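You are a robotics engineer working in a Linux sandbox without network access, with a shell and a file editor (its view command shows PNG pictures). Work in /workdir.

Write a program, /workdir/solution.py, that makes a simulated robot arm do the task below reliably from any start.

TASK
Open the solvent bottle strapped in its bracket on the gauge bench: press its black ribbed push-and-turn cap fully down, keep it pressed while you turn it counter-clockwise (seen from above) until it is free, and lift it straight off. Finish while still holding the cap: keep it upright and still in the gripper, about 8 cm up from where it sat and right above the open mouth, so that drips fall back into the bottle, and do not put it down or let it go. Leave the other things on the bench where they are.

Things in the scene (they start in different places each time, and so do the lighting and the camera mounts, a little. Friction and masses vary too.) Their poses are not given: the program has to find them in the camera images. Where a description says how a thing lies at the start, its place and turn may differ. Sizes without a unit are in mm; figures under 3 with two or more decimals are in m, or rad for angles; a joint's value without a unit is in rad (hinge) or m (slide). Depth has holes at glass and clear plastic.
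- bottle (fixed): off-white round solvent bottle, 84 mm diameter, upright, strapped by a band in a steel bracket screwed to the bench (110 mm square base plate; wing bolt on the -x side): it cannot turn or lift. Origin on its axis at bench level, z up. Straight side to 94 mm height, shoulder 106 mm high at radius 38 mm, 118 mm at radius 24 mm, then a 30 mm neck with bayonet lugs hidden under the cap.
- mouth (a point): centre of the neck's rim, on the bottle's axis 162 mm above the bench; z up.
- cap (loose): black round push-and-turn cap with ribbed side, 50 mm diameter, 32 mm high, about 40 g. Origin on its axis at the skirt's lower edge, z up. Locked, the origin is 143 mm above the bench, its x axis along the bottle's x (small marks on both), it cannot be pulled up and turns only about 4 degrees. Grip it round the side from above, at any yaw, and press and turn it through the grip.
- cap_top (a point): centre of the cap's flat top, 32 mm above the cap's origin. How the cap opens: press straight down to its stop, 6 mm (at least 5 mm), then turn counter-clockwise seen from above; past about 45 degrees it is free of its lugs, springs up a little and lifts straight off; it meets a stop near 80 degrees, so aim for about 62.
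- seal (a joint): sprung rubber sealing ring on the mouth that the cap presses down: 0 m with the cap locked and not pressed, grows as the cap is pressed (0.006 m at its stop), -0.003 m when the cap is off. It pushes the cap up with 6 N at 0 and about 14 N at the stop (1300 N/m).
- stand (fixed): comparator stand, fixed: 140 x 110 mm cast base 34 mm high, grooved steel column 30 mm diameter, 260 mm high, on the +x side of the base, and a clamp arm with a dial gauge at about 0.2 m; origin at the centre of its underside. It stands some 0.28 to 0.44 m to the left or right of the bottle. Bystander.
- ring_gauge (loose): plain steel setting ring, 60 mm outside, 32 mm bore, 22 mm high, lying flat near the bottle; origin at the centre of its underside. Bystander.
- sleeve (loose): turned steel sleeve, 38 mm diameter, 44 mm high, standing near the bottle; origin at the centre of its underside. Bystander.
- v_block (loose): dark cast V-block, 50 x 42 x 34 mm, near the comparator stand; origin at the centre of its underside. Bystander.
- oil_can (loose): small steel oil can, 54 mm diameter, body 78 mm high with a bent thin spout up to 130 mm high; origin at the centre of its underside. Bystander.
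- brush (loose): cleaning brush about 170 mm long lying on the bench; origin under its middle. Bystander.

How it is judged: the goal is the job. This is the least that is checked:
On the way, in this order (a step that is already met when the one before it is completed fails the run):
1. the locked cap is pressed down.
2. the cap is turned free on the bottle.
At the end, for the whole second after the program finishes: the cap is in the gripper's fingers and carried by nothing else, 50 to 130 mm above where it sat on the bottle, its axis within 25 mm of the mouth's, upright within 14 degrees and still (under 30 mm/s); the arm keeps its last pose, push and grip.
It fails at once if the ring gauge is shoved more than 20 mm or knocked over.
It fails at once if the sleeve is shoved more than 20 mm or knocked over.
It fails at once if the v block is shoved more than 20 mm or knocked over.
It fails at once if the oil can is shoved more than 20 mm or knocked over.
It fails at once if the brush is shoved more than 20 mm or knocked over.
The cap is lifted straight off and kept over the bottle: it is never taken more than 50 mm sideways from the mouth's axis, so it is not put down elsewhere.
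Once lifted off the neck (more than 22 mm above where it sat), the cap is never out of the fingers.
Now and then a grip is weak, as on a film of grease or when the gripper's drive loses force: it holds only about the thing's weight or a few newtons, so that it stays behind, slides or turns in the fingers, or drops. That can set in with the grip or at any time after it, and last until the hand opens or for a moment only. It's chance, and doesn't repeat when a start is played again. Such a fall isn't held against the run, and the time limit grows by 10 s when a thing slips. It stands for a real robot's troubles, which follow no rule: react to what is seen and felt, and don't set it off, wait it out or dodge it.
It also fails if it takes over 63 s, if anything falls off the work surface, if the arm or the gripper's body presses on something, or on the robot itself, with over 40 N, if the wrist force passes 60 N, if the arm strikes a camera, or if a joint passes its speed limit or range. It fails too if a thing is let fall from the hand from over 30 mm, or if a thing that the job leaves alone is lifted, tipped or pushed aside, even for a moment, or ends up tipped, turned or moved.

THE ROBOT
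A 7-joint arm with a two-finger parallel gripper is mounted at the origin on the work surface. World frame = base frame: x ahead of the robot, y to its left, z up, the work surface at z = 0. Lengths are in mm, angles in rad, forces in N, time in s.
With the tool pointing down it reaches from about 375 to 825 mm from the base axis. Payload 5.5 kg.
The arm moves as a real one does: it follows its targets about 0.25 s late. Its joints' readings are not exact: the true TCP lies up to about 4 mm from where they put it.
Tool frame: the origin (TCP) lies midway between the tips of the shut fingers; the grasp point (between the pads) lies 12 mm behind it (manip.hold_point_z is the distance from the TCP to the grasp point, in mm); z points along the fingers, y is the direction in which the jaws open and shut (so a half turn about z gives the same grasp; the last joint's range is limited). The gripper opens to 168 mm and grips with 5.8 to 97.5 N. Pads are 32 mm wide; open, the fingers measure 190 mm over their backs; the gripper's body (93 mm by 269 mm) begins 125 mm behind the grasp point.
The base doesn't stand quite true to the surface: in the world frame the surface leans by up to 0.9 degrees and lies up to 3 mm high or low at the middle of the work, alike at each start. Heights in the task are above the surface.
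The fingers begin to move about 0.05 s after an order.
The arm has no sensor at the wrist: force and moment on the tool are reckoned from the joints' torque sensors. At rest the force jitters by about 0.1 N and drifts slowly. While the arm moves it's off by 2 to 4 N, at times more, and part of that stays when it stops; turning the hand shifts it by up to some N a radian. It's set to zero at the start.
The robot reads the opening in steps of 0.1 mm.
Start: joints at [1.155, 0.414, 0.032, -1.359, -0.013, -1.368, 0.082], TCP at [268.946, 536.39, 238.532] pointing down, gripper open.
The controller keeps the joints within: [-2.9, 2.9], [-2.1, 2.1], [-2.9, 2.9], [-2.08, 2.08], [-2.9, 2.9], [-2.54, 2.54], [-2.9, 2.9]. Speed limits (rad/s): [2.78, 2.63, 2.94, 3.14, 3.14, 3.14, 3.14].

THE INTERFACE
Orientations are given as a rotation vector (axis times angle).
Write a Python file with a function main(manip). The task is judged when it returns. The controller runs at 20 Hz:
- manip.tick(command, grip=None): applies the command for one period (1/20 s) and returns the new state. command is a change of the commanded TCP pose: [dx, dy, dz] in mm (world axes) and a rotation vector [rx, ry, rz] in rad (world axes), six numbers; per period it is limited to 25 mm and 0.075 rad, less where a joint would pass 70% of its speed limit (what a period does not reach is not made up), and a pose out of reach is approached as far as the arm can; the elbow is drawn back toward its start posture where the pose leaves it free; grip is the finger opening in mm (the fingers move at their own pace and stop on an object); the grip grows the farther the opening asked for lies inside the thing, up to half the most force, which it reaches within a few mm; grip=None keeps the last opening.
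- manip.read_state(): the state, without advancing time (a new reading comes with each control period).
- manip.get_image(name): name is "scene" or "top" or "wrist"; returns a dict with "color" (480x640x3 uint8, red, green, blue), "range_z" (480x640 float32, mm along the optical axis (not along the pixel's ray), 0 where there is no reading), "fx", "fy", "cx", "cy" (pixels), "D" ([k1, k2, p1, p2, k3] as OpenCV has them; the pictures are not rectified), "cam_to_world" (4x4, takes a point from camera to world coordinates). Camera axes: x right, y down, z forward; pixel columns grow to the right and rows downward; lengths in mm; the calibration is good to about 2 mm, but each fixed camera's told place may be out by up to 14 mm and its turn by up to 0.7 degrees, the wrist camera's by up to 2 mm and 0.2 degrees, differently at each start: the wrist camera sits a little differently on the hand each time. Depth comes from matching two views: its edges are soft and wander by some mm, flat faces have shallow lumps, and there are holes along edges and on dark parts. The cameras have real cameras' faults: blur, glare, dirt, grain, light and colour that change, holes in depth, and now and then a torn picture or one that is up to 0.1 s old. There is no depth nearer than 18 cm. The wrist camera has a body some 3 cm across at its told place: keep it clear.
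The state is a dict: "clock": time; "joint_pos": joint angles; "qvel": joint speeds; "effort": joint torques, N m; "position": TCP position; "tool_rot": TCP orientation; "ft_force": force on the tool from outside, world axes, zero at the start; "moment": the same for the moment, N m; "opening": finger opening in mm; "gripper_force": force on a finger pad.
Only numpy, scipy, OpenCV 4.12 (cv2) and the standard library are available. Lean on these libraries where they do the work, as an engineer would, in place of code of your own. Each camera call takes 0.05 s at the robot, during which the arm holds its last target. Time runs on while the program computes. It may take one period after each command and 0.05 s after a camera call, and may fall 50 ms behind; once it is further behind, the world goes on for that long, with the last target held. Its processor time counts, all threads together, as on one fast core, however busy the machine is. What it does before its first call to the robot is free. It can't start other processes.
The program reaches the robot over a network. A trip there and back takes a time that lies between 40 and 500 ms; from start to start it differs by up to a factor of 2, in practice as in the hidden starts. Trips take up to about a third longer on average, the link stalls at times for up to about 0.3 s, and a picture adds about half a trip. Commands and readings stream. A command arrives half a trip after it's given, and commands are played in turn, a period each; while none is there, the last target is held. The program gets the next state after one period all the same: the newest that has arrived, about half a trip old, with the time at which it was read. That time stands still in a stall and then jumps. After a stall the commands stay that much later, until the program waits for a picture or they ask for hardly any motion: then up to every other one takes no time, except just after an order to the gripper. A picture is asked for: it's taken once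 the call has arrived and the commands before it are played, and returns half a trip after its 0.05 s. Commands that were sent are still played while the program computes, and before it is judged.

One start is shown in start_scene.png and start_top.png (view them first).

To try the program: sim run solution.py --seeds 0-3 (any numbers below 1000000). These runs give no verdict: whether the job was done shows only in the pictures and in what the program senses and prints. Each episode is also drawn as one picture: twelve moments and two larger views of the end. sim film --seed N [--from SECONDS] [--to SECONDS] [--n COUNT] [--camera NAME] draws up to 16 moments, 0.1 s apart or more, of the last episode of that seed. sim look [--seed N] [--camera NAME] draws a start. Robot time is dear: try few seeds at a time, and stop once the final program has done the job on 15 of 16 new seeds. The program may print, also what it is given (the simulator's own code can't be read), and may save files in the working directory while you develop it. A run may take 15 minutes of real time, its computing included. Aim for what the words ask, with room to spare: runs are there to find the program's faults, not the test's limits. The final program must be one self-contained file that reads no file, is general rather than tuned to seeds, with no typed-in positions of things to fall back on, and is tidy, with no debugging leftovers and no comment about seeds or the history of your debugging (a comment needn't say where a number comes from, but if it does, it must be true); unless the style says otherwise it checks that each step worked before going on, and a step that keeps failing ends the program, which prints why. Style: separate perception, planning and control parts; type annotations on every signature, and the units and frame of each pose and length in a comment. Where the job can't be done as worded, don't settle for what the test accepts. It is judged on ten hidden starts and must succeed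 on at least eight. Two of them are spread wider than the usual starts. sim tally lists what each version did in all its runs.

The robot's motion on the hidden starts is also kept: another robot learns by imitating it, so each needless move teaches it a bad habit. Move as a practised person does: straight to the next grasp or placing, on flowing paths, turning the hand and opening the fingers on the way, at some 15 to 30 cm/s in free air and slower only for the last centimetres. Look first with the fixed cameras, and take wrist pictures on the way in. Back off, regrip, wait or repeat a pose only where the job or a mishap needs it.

View /workdir/start_scene.png

View /workdir/start_top.png

```bash
cd /workdir; ls -la; sim --help; sim run --help; sim film --help; sim look --help; python3 -V; nproc
```

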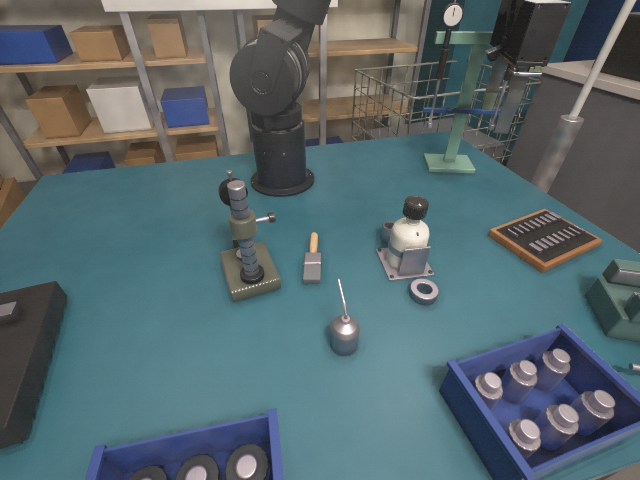

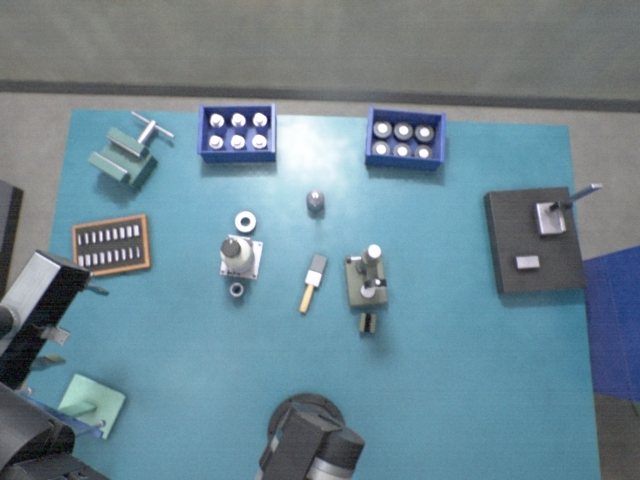

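```text
total 804
drwxr-xr-x  3 agent agent   4096 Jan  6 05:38 .
drwxr-xr-x 23 root  root    4096 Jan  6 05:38 ..
drwxr-xr-x  2 agent agent   4096 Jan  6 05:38 pics
-rw-r--r--  1 agent agent 409011 Jan  1  1970 start_scene.png
-rw-r--r--  1 agent agent 401385 Jan  1  1970 start_top.png
usage: sim [-h] {run,look,film,tally} ...

positional arguments:
  {run,look,film,tally}

options:
  -h, --help            show this help message and exit
usage: sim run [-h] [--seeds SEEDS] [--film] program

positional arguments:
  program

options:
  -h, --help     show this help message and exit
  --seeds SEEDS
  --film
usage: sim film [-h] [--seed SEED] [--from START] [--to STOP] [--n N]
                [--camera CAMERA]

options:
  -h, --help       show this help message and exit
  --seed SEED
  --from START
  --to STOP
  --n N
  --camera CAMERA
usage: sim look [-h] [--seed SEED] [--camera CAMERA]

options:
  -h, --help       show this help message and exit
  --seed SEED
  --camera CAMERA
Python 3.13.15
4
```

```bash
cd /workdir; for s in 1 2 3 4; do sim look --seed $s; done; sim look --seed 1 --camera wrist; ls pics; sim tally
```

```text
picture: /workdir/pics/look_1.png
picture: /workdir/pics/look_2.png
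picture: /workdir/pics/look_3.png
picture: /workdir/pics/look_4.png
picture: /workdir/pics/look_5.png
look_1.png
look_2.png
look_3.png
look_4.png
look_5.png
no runs yet
```

```bash
cd /workdir; python3 -c "
import cv2,numpy as np
ims=[cv2.imread(f'pics/look_{i}.png') for i in range(1,6)]
print([i.shape for i in ims])
cv2.imwrite('m.png',np.vstack([np.hstack(ims[:2]),np.hstack(ims[2:4])]))"
```

View /workdir/m.png

View /workdir/pics/look_5.png

```text
[(480, 640, 3), (480, 640, 3), (480, 640, 3), (480, 640, 3), (480, 640, 3)]
```

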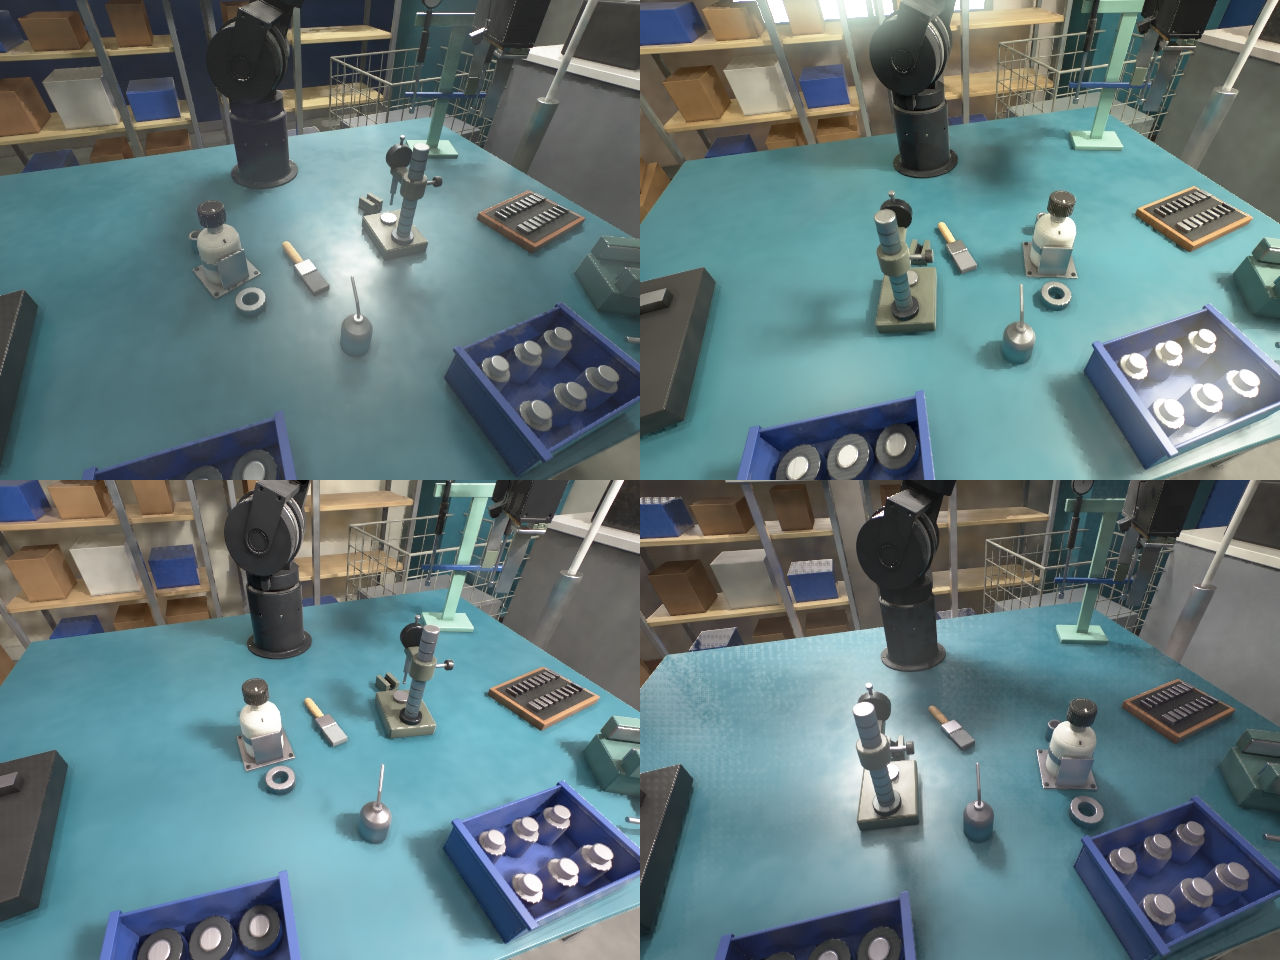

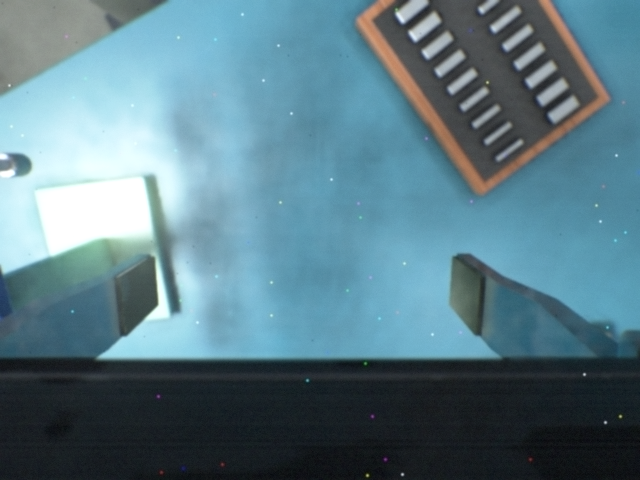

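```bash
cd /workdir; mkdir -p data; cat > probe.py <<'E'
import pickle, time, numpy as np, os
def main(manip):
    s=manip.read_state()
    d={'s':s}
    for n in ('top','scene','wrist'):
        d[n]=manip.get_image(n); print(n, manip.read_state()['clock'])
    print(s, manip.hold_point_z, [a for a in dir(manip) if not a.startswith('_')])
    k=len(os.listdir('data'))
    pickle.dump(d,open(f'data/p{k}.pkl','wb'))
E
sim run probe.py --seeds 0-5; ls data
```

```text
seed 0: ran (2.23 s)
  peaks (forces smoothed over 0.04 s; joint_speed as a share of its limit): {'wrist_N': 0.04, 'joint_speed': 0.0}
  printed:
    top 0.2167
    scene 0.5333
    wrist 0.85
    {'clock': 0.0, 'joint_pos': array([ 1.15549994,  0.41456071,  0.03215435, -1.35975025, -0.0131239 ,
           -1.36840711,  0.08150458]), 'qvel': array([-0.00123715, -0.00051225, -0.001121  , -0.00036432,  0.00052283,
            0.00249739,  0.00014284]), 'effort': array([-2.79709218e-01, -6.96137515e+01, -3.60661756e+00,  3.54007341e+01,
           -1.76826661e+00,  4.14861318e-03,  4.71832965e-03]), 'position': array([268.77385896, 536.14862109, 238.00587448]), 'tool_rot': array([ 2.67288509e+00,  1.64995640e+00, -1.24986147e-03]), 'ft_force': array([0., 0., 0.]), 'moment': array([-0.00173904, -0.00112488, -0.0026158 ]), 'gripper_force': 0.0, 'opening': 167.68800000000002} 11.5 ['PlanningError', 'get_image', 'hold_point_z', 'read_state', 'tick']
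seed 1: ran (2.66 s)
  peaks (forces smoothed over 0.04 s; joint_speed as a share of its limit): {'wrist_N': 0.04, 'joint_speed': 0.0}
  printed:
    top 0.2917
    scene 0.775
    wrist 1.2417
    {'clock': 0.0, 'joint_pos': array([ 1.15550294,  0.41456346,  0.03215016, -1.35975324, -0.01312305,
           -1.36839917,  0.08149864]), 'qvel': array([-1.05881945e-03, -5.93474852e-05,  1.20572690e-03,  6.90702805e-04,
            6.75913003e-04,  1.57168744e-03,  4.92232732e-04]), 'effort': array([-2.79026680e-01, -6.96086728e+01, -3.60417603e+00,  3.54067797e+01,
           -1.76374254e+00,  6.09920001e-03,  4.63881045e-03]), 'position': array([268.7745579 , 536.1496864 , 238.00317998]), 'tool_rot': array([ 2.67288155e+00,  1.64996339e+00, -1.24643768e-03]), 'ft_force': array([0., 0., 0.]), 'moment': array([ 0.00258129, -0.00590588,  0.00174731]), 'gripper_force': 0.0, 'opening': 167.68800000000002} 11.5 ['PlanningError', 'get_image', 'hold_point_z', 'read_state', 'tick']
seed 2: ran (2.52 s)
  peaks (forces smoothed over 0.04 s; joint_speed as a share of its limit): {'wrist_N': 0.04, 'joint_speed': 0.0}
  printed:
    top 0.2917
    scene 0.7
    wrist 1.1
    {'clock': 0.0, 'joint_pos': array([ 1.15550699,  0.41456356,  0.03215209, -1.35975053, -0.01312632,
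           -1.36839676,  0.08150064]), 'qvel': array([ 0.00074261,  0.00042723,  0.00061985, -0.0012534 ,  0.00052536,
            0.00094942,  0.00011525]), 'effort': array([-2.79800840e-01, -6.96133345e+01, -3.61176659e+00,  3.54006787e+01,
           -1.76687524e+00,  4.49329913e-03, -7.75116112e-04]), 'position': array([268.77372537, 536.1532474 , 238.00430545]), 'tool_rot': array([ 2.67287877e+00,  1.64996986e+00, -1.23779749e-03]), 'ft_force': array([0., 0., 0.]), 'moment': array([ 0.00065009,  0.00339156, -0.00184717]), 'gripper_force': 0.0, 'opening': 167.68800000000002} 11.5 ['PlanningError', 'get_image', 'hold_point_z', 'read_state', 'tick']
seed 3: ran (2.56 s)
  peaks (forces smoothed over 0.04 s; joint_speed as a share of its limit): {'wrist_N': 0.04, 'joint_speed': 0.0}
  printed:
    top 0.2833
    scene 0.6917
    wrist 1.1417
    {'clock': 0.0, 'joint_pos': array([ 1.15550407,  0.41456302,  0.03214909, -1.35975087, -0.01311901,
           -1.36840075,  0.08150159]), 'qvel': array([ 1.06026786e-04,  6.67923773e-04, -3.51668398e-04, -9.69453463e-04,
           -6.54771023e-05, -9.60436511e-05, -4.37828550e-05]), 'effort': array([-2.74644609e-01, -6.96111657e+01, -3.60911504e+00,  3.53960405e+01,
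           -1.76700727e+00,  7.44111948e-03,  5.69876241e-03]), 'position': array([268.77306014, 536.15077243, 238.00422082]), 'tool_rot': array([ 2.67288757e+00,  1.64996039e+00, -1.24817632e-03]), 'ft_force': array([0., 0., 0.]), 'moment': array([-0.00171796, -0.00238828, -0.00365209]), 'gripper_force': 0.0, 'opening': 167.68800000000002} 11.5 ['PlanningError', 'get_image', 'hold_point_z', 'read_state', 'tick']
seed 4: ran (2.27 s)
  peaks (forces smoothed over 0.04 s; joint_speed as a share of its limit): {'wrist_N': 0.04, 'joint_speed': 0.0}
  printed:
    top 0.25
    scene 0.5417
    wrist 0.8833
    {'clock': 0.0, 'joint_pos': array([ 1.15550365,  0.41456359,  0.03215124, -1.35974846, -0.01312243,
           -1.36840096,  0.08149507]), 'qvel': array([-3.70218889e-04, -5.48742993e-04, -6.70878574e-04, -7.66992609e-05,
            4.02252897e-04,  4.01695268e-04, -4.69448554e-05]), 'effort': array([-2.77978251e-01, -6.96174447e+01, -3.61097097e+00,  3.54016100e+01,
           -1.76931765e+00,  1.11793393e-02, -2.00543699e-03]), 'position': array([268.77406081, 536.15192159, 238.00494618]), 'tool_rot': array([ 2.67287952e+00,  1.64997152e+00, -1.24377008e-03]), 'ft_force': array([0., 0., 0.]), 'moment': array([ 0.00678346, -0.00487216,  0.00728466]), 'gripper_force': 0.0, 'opening': 167.68800000000002} 11.5 ['PlanningError', 'get_image', 'hold_point_z', 'read_state', 'tick']
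seed 5: ran (2.53 s)
  peaks (forces smoothed over 0.04 s; joint_speed as a share of its limit): {'wrist_N': 0.04, 'joint_speed': 0.0}
  printed:
    top 0.4417
    scene 0.7833
    wrist 1.1417
    {'clock': 0.0, 'joint_pos': array([ 1.1555043 ,  0.4145604 ,  0.03215046, -1.35975545, -0.01312186,
           -1.36840473,  0.08149416]), 'qvel': array([-0.00061578, -0.00108822,  0.00025985, -0.00038333,  0.00047208,
           -0.00089213, -0.00075402]), 'effort': array([-2.75859927e-01, -6.96186783e+01, -3.60631624e+00,  3.53937028e+01,
           -1.77023412e+00,  3.23200562e-03,  6.79088118e-03]), 'position': array([268.77193962, 536.14723986, 238.00403286]), 'tool_rot': array([ 2.67287513e+00,  1.64997032e+00, -1.25351935e-03]), 'ft_force': array([0., 0., 0.]), 'moment': array([-0.00057328,  0.00153449,  0.0024598 ]), 'gripper_force': 0.0, 'opening': 167.68800000000002} 11.5 ['PlanningError', 'get_image', 'hold_point_z', 'read_state', 'tick']
6 run
p0.pkl
p1.pkl
p2.pkl
p3.pkl
p4.pkl
p5.pkl
```

```bash
cd /workdir; cat > v.py <<'E'
import pickle,numpy as np,cv2
from scipy.spatial.transform import Rotation as R
np.set_printoptions(precision=3,suppress=True)
def cloud(im):
    K=np.array([[im['fx'],0,im['cx']],[0,im['fy'],im['cy']],[0,0,1]])
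    u,v=np.meshgrid(np.arange(640.),np.arange(480.))
    n=cv2.undistortPoints(np.stack([u,v],-1).reshape(-1,1,2),K,np.array(im['D'])).reshape(480,640,2)
    z=im['range_z']; P=np.dstack([n*z[...,None],z]); T=np.array(im['cam_to_world'])
    return P@T[:3,:3].T+T[:3,3], z>0
def hm(im,lo=-20,hi=300):
    P,ok=cloud(im); c=cv2.applyColorMap(np.clip((P[...,2]-lo)/(hi-lo)*255,0,255).astype(np.uint8),cv2.COLORMAP_TURBO); c[~ok]=0; return c
if __name__=='__main__':
  rows=[]
  for k in range(6):
    d=pickle.load(open(f'data/p{k}.pkl','rb'))
    if k<2:
        for n in ('top','scene','wrist'):
            print(n,{a:b for a,b in d[n].items() if a not in('color','range_z')})
    T=np.eye(4);T[:3,:3]=R.from_rotvec(d['s']['tool_rot']).as_matrix();T[:3,3]=d['s']['position']
    print(np.linalg.inv(T)@d['wrist']['cam_to_world'])
    if k<3: rows.append(np.hstack([d['top']['color'][...,::-1],hm(d['top']),hm(d['scene'])]))
  print(T)
  cv2.imwrite('m.png',np.vstack(rows))
E
python3 v.py
```

View /workdir/m.png

```text
top {'fx': 435.06, 'fy': 434.46, 'cx': 317.55, 'cy': 239.66, 'D': array([-0.055,  0.061, -0.   ,  0.001, -0.021]), 'cam_to_world': array([[   0.023,   -0.983,    0.185,  291.631],
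       [  -1.   ,   -0.023,    0.003,   -0.095],
       [   0.001,   -0.185,   -0.983, 1271.737],
       [   0.   ,    0.   ,    0.   ,    1.   ]])}
scene {'fx': 329.51111111111106, 'fy': 329.51111111111106, 'cx': 319.5, 'cy': 239.5, 'D': array([-0.009,  0.012,  0.   ,  0.   ,  0.   ]), 'cam_to_world': array([[   0.282,    0.646,   -0.709,  985.987],
       [   0.959,   -0.199,    0.201, -144.023],
       [  -0.011,   -0.737,   -0.676,  545.105],
       [   0.   ,    0.   ,    0.   ,    1.   ]])}
wrist {'fx': 432.4, 'fy': 432.2, 'cx': 320.5, 'cy': 239.9, 'D': array([-0.028,  0.018,  0.   ,  0.   ,  0.   ]), 'cam_to_world': array([[  0.894,  -0.439,  -0.092, 308.642],
       [ -0.449,  -0.875,  -0.181, 597.308],
       [ -0.001,   0.203,  -0.979, 476.875],
       [  0.   ,   0.   ,   0.   ,   1.   ]])}
[[  -0.001   -0.979   -0.202   72.32 ]
 [   1.      -0.001   -0.001    8.226]
 [   0.001   -0.202    0.979 -238.938]
 [   0.       0.       0.       1.   ]]
top {'fx': 435.06, 'fy': 434.46, 'cx': 317.55, 'cy': 239.66, 'D': array([-0.055,  0.061, -0.   ,  0.001, -0.021]), 'cam_to_world': array([[  -0.101,   -0.971,    0.218,  279.535],
       [  -0.995,    0.098,   -0.026,   16.208],
       [   0.004,   -0.219,   -0.976, 1272.52 ],
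       [   0.   ,    0.   ,    0.   ,    1.   ]])}
scene {'fx': 329.51111111111106, 'fy': 329.51111111111106, 'cx': 319.5, 'cy': 239.5, 'D': array([-0.009,  0.012,  0.   ,  0.   ,  0.   ]), 'cam_to_world': array([[   0.259,    0.648,   -0.716,  984.152],
       [   0.966,   -0.185,    0.182, -130.394],
       [  -0.015,   -0.739,   -0.674,  543.22 ],
       [   0.   ,    0.   ,    0.   ,    1.   ]])}
wrist {'fx': 432.4, 'fy': 432.2, 'cx': 320.5, 'cy': 239.9, 'D': array([-0.028,  0.018,  0.   ,  0.   ,  0.   ]), 'cam_to_world': array([[  0.894,  -0.439,  -0.092, 308.644],
       [ -0.449,  -0.875,  -0.181, 597.308],
       [ -0.001,   0.203,  -0.979, 476.875],
       [  0.   ,   0.   ,   0.   ,   1.   ]])}
[[  -0.001   -0.979   -0.202   72.319]
 [   1.      -0.001   -0.001    8.23 ]
 [   0.001   -0.202    0.979 -238.937]
 [   0.       0.       0.       1.   ]]
[[  -0.001   -0.979   -0.202   72.32 ]
 [   1.      -0.001   -0.001    8.227]
 [   0.001   -0.202    0.979 -238.939]
 [   0.       0.       0.       1.   ]]
[[  -0.001   -0.979   -0.202   72.321]
 [   1.      -0.001   -0.001    8.225]
 [   0.001   -0.202    0.979 -238.936]
 [   0.       0.       0.       1.   ]]
[[  -0.001   -0.979   -0.202   72.319]
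 [   1.      -0.001   -0.001    8.23 ]
 [   0.001   -0.202    0.979 -238.937]
 [   0.       0.       0.       1.   ]]
[[  -0.001   -0.979   -0.202   72.323]
 [   1.      -0.001   -0.001    8.227]
 [   0.001   -0.202    0.979 -238.938]
 [   0.       0.       0.       1.   ]]
[[  0.448   0.894  -0.    268.772]
 [  0.894  -0.448  -0.001 536.147]
 [ -0.001  -0.     -1.    238.004]
 [  0.      0.      0.      1.   ]]
```

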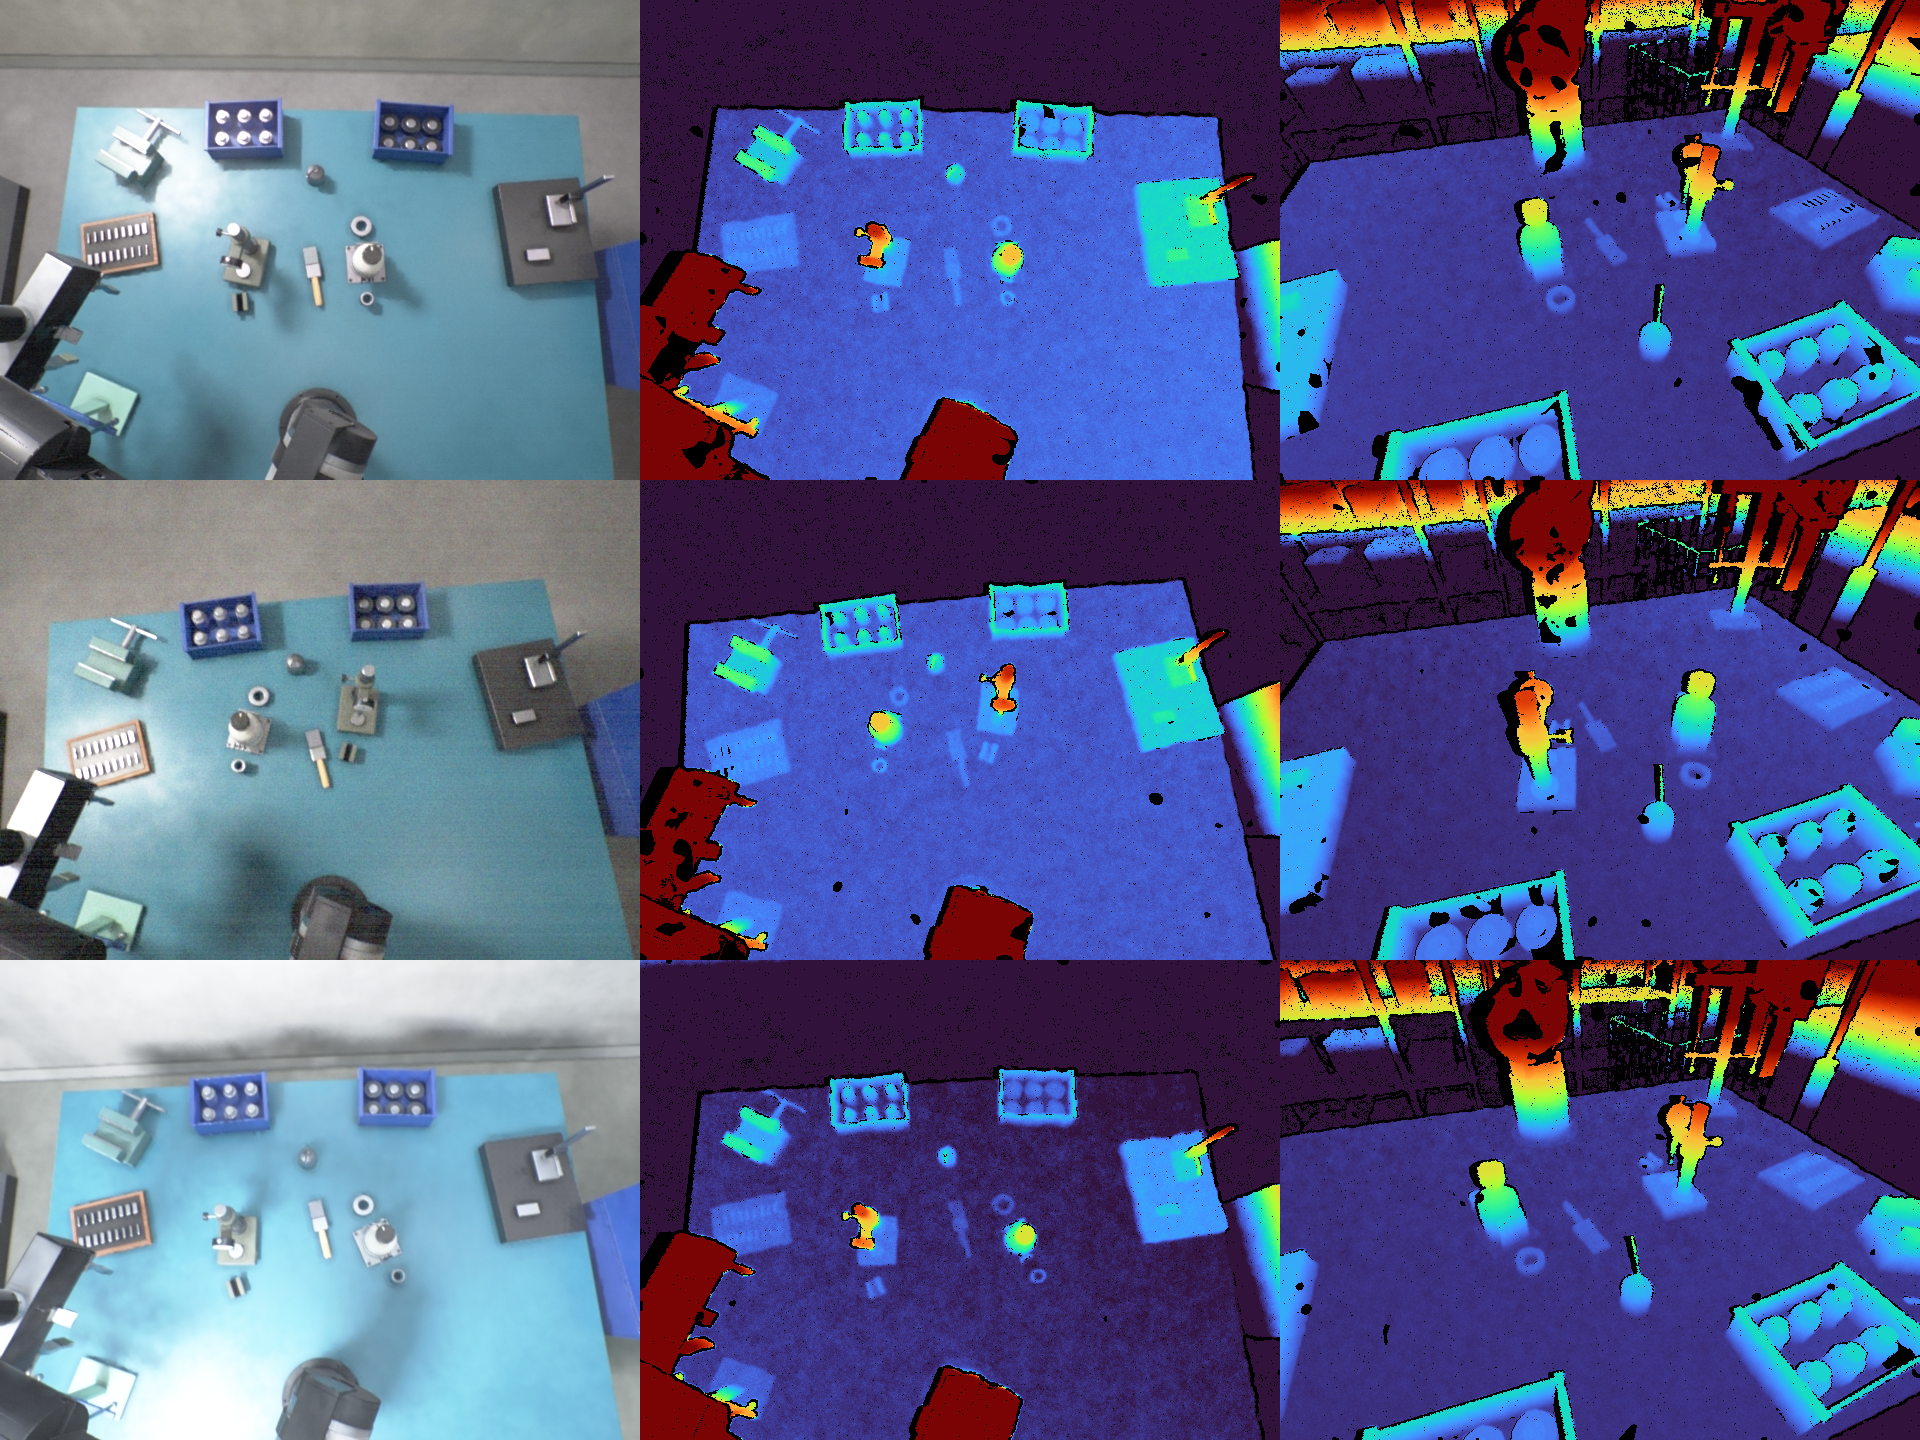

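```bash
cd /workdir; cat > perc.py <<'E'
import numpy as np, cv2
from scipy import ndimage
from scipy.optimize import least_squares
PROFILE=np.array([[0,175],[25,175],[25,143],[15,143],[15,124],[24,118],[38,106],[42,94],[42,70.]])
def cloud(im,step=2):
    K=np.array([[im['fx'],0,im['cx']],[0,im['fy'],im['cy']],[0,0,1]])
    z=im['range_z'][::step,::step]; v,u=np.nonzero(z>0)
    n=cv2.undistortPoints(np.stack([u,v],-1).reshape(-1,1,2)*float(step),K,np.array(im['D'])).reshape(-1,2)
    T=np.array(im['cam_to_world'])
    return (np.c_[n,np.ones(len(n))]*z[v,u,None])@T[:3,:3].T+T[:3,3]
def plane(P):
    r=np.hypot(P[:,0],P[:,1]); Q=P[(r>250)&(r<850)&(P[:,0]>200)&(abs(P[:,2])<50)][::5]
    A=np.c_[Q[:,:2],np.ones(len(Q))]; c=np.array([0,0,np.median(Q[:,2])])
    for t in (20,10,6,4):
        k=abs(A@c-Q[:,2])<t; c=np.linalg.lstsq(A[k],Q[k,2],rcond=None)[0]
    return c
def pdist(P,o):
    q=np.c_[np.hypot(*(P[:,:2]-o[:2]).T),P[:,2]-o[2]]
    a=PROFILE[:-1];d=np.diff(PROFILE,axis=0)
    w=q[:,None]-a; t=np.clip((w*d).sum(-1)/(d*d).sum(-1),0,1)
    return np.linalg.norm(w-t[...,None]*d,axis=-1).min(1)
def cands(P):
    c=plane(P); h=P[:,2]-P[:,:2]@c[:2]-c[2]; r=np.hypot(P[:,0],P[:,1])
    B=P[(h>150)&(h<190)&(r>300)&(r<900)&(P[:,0]>0)]
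    ij=np.floor((B[:,:2]+[0,900])/12).astype(int); g=np.zeros((76,151),bool); g[ij[:,0],ij[:,1]]=1
    lab,n=ndimage.label(g,np.ones((3,3))); l=lab[ij[:,0],ij[:,1]]; out=[]
    for k in range(1,n+1):
        if (l==k).sum()<8: continue
        xy=np.median(B[l==k,:2],0); o=np.r_[xy,xy@c[:2]+c[2]]
        Q=P[(np.hypot(*(P[:,:2]-xy).T)<65)&(h>80)]
        Q=Q[::max(1,len(Q)//400)]
        f=least_squares(lambda o:pdist(Q,o),o,loss='soft_l1',f_scale=2,max_nfev=15)
        out.append(((f.fun<5).mean().round(2),len(Q),f.x.round(1),(f.x[2]-o[2]).round(1)))
    return c,sorted(out,key=lambda a:-a[0]),h
if __name__=='__main__':
    import pickle,time
    np.set_printoptions(precision=4,suppress=True)
    for k in range(6):
        d=pickle.load(open(f'data/p{k}.pkl','rb'))
        for n in('top','scene'):
            t=time.time();P=cloud(d[n]);c,o,h=cands(P)
            m=(P[:,0]>330)&(P[:,0]<800)&(abs(P[:,1])<330)
            print(k,n,c,round(time.time()-t,3),'tall',np.sort(h[m])[-3:].round(),P[m][np.argmax(h[m])].round()); [print('    ',a) for a in o[:3]]
E
python3 perc.py
```

```text
0 top [-0.0073 -0.0104 17.7827] 0.063 tall [261. 261. 262.] [507. 210. 273.]
     (np.float64(0.9), 187, array([ 462. , -133.8,   15.3]), np.float64(-0.5))
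     (np.float64(0.71), 79, array([507.2, 214.1,  93. ]), np.float64(81.6))
     (np.float64(0.5), 42, array([ 98.5, 655.2,  37.7]), np.float64(27.7))
0 scene [-0.0012 -0.0066 -3.4355] 0.047 tall [260. 260. 260.] [507. 206. 255.]
     (np.float64(0.98), 428, array([ 462.3, -125.4,   -3.8]), np.float64(-0.6))
     (np.float64(0.39), 386, array([489.8, 222.7,  67.1]), np.float64(72.5))
     (np.float64(0.35), 48, array([ 78.7, 675.9,  96.6]), np.float64(104.6))
1 top [ 0.0015 -0.0004 10.8973] 0.027 tall [262. 262. 262.] [ 618. -149.  274.]
     (np.float64(0.93), 174, array([541.9, 189.6,  11.1]), np.float64(-0.5))
     (np.float64(0.54), 56, array([ 65. , 492.8,  50.6]), np.float64(39.9))
     (np.float64(0.22), 178, array([ 575.3, -130.9,   85. ]), np.float64(73.2))
1 scene [-0.0042  0.0083 -2.5931] 0.046 tall [261. 262. 262.] [ 604. -134.  255.]
     (np.float64(0.96), 428, array([525. , 194.3,  -3. ]), np.float64(0.3))
     (np.float64(0.24), 541, array([ 612.6, -116.5,   57.1]), np.float64(63.4))
     (np.float64(0.08), 508, array([ 24.4, 601.3, 169.4]), np.float64(167.2))
2 top [-0.0064  0.0076 -8.1309] 0.04 tall [262. 263. 263.] [477. 252. 254.]
     (np.float64(0.87), 173, array([ 414.2, -162.9,   -9. ]), np.float64(2.9))
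     (np.float64(0.63), 75, array([480.6, 253.6,  72.9]), np.float64(81.8))
     (np.float64(0.46), 68, array([ 42.6, 514. ,  47.2]), np.float64(51.6))
2 scene [-0.002   0.0032 -4.3293] 0.055 tall [261. 261. 262.] [487. 214. 257.]
     (np.float64(0.96), 443, array([ 425.6, -181.7,   -6.5]), np.float64(-0.7))
     (np.float64(0.4), 388, array([473.9, 227.7,  68.9]), np.float64(73.5))
     (np.float64(0.2), 65, array([ 84.7, 670.8, 115.9]), np.float64(118.3))
3 top [-0.0068 -0.0009  6.9604] 0.031 tall [261. 262. 262.] [619. -55. 265.]
     (np.float64(0.91), 197, array([574.7, 257.1,   2.5]), np.float64(-0.3))
     (np.float64(0.49), 63, array([110. , 662.1,  41.7]), np.float64(36.1))
     (np.float64(0.35), 105, array([ 31.9, 529.2, 102.2]), np.float64(96.1))
3 scene [-0.0118  0.006  20.6601] 0.07 tall [261. 261. 261.] [611. -52. 274.]
     (np.float64(0.96), 453, array([558.6, 251.3,  15.1]), np.float64(-0.2))
     (np.float64(0.44), 537, array([604.6, -46.6,  89.8]), np.float64(77.0))
     (np.float64(0.32), 380, array([587.8, -52.1, 124.3]), np.float64(110.7))
4 top [-0.0092 -0.002  -8.9913] 0.041 tall [261. 261. 261.] [ 588. -157.  247.]
     (np.float64(0.89), 184, array([589.5, 223. , -13.3]), np.float64(1.4))
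     (np.float64(0.45), 80, array([ 60.1, 513.9,  83.9]), np.float64(94.2))
     (np.float64(0.31), 80, array([ 59.8, 559.5,  20.7]), np.float64(31.4))
4 scene [-0.0104 -0.0022 17.1821] 0.056 tall [261. 261. 261.] [ 600. -146.  272.]
     (np.float64(0.97), 483, array([587. , 222.8,   9.5]), np.float64(-1.0))
     (np.float64(0.45), 575, array([ 583.1, -151.9,   87.9]), np.float64(76.8))
     (np.float64(0.2), 268, array([ 18.2, 513.7, 263.3]), np.float64(247.5))
5 top [-0.0043 -0.0021 -4.2207] 0.045 tall [264. 266. 266.] [693. 151. 259.]
     (np.float64(0.91), 180, array([ 577.2, -237.1,   -6.1]), np.float64(0.1))
     (np.float64(0.75), 12, array([134.4, 677. ,   3. ]), np.float64(9.1))
     (np.float64(0.4), 86, array([ 24.1, 519.5,  85.8]), np.float64(91.2))
5 scene [-0.0093 -0.0077  7.5666] 0.059 tall [261. 261. 261.] [709. 149. 261.]
     (np.float64(0.95), 629, array([ 582.9, -236.4,    3.9]), np.float64(0.1))
     (np.float64(0.51), 641, array([687.6, 161.4,  77.1]), np.float64(77.2))
     (np.float64(0.24), 50, array([101.6, 645.3,  95.8]), np.float64(94.5))
```

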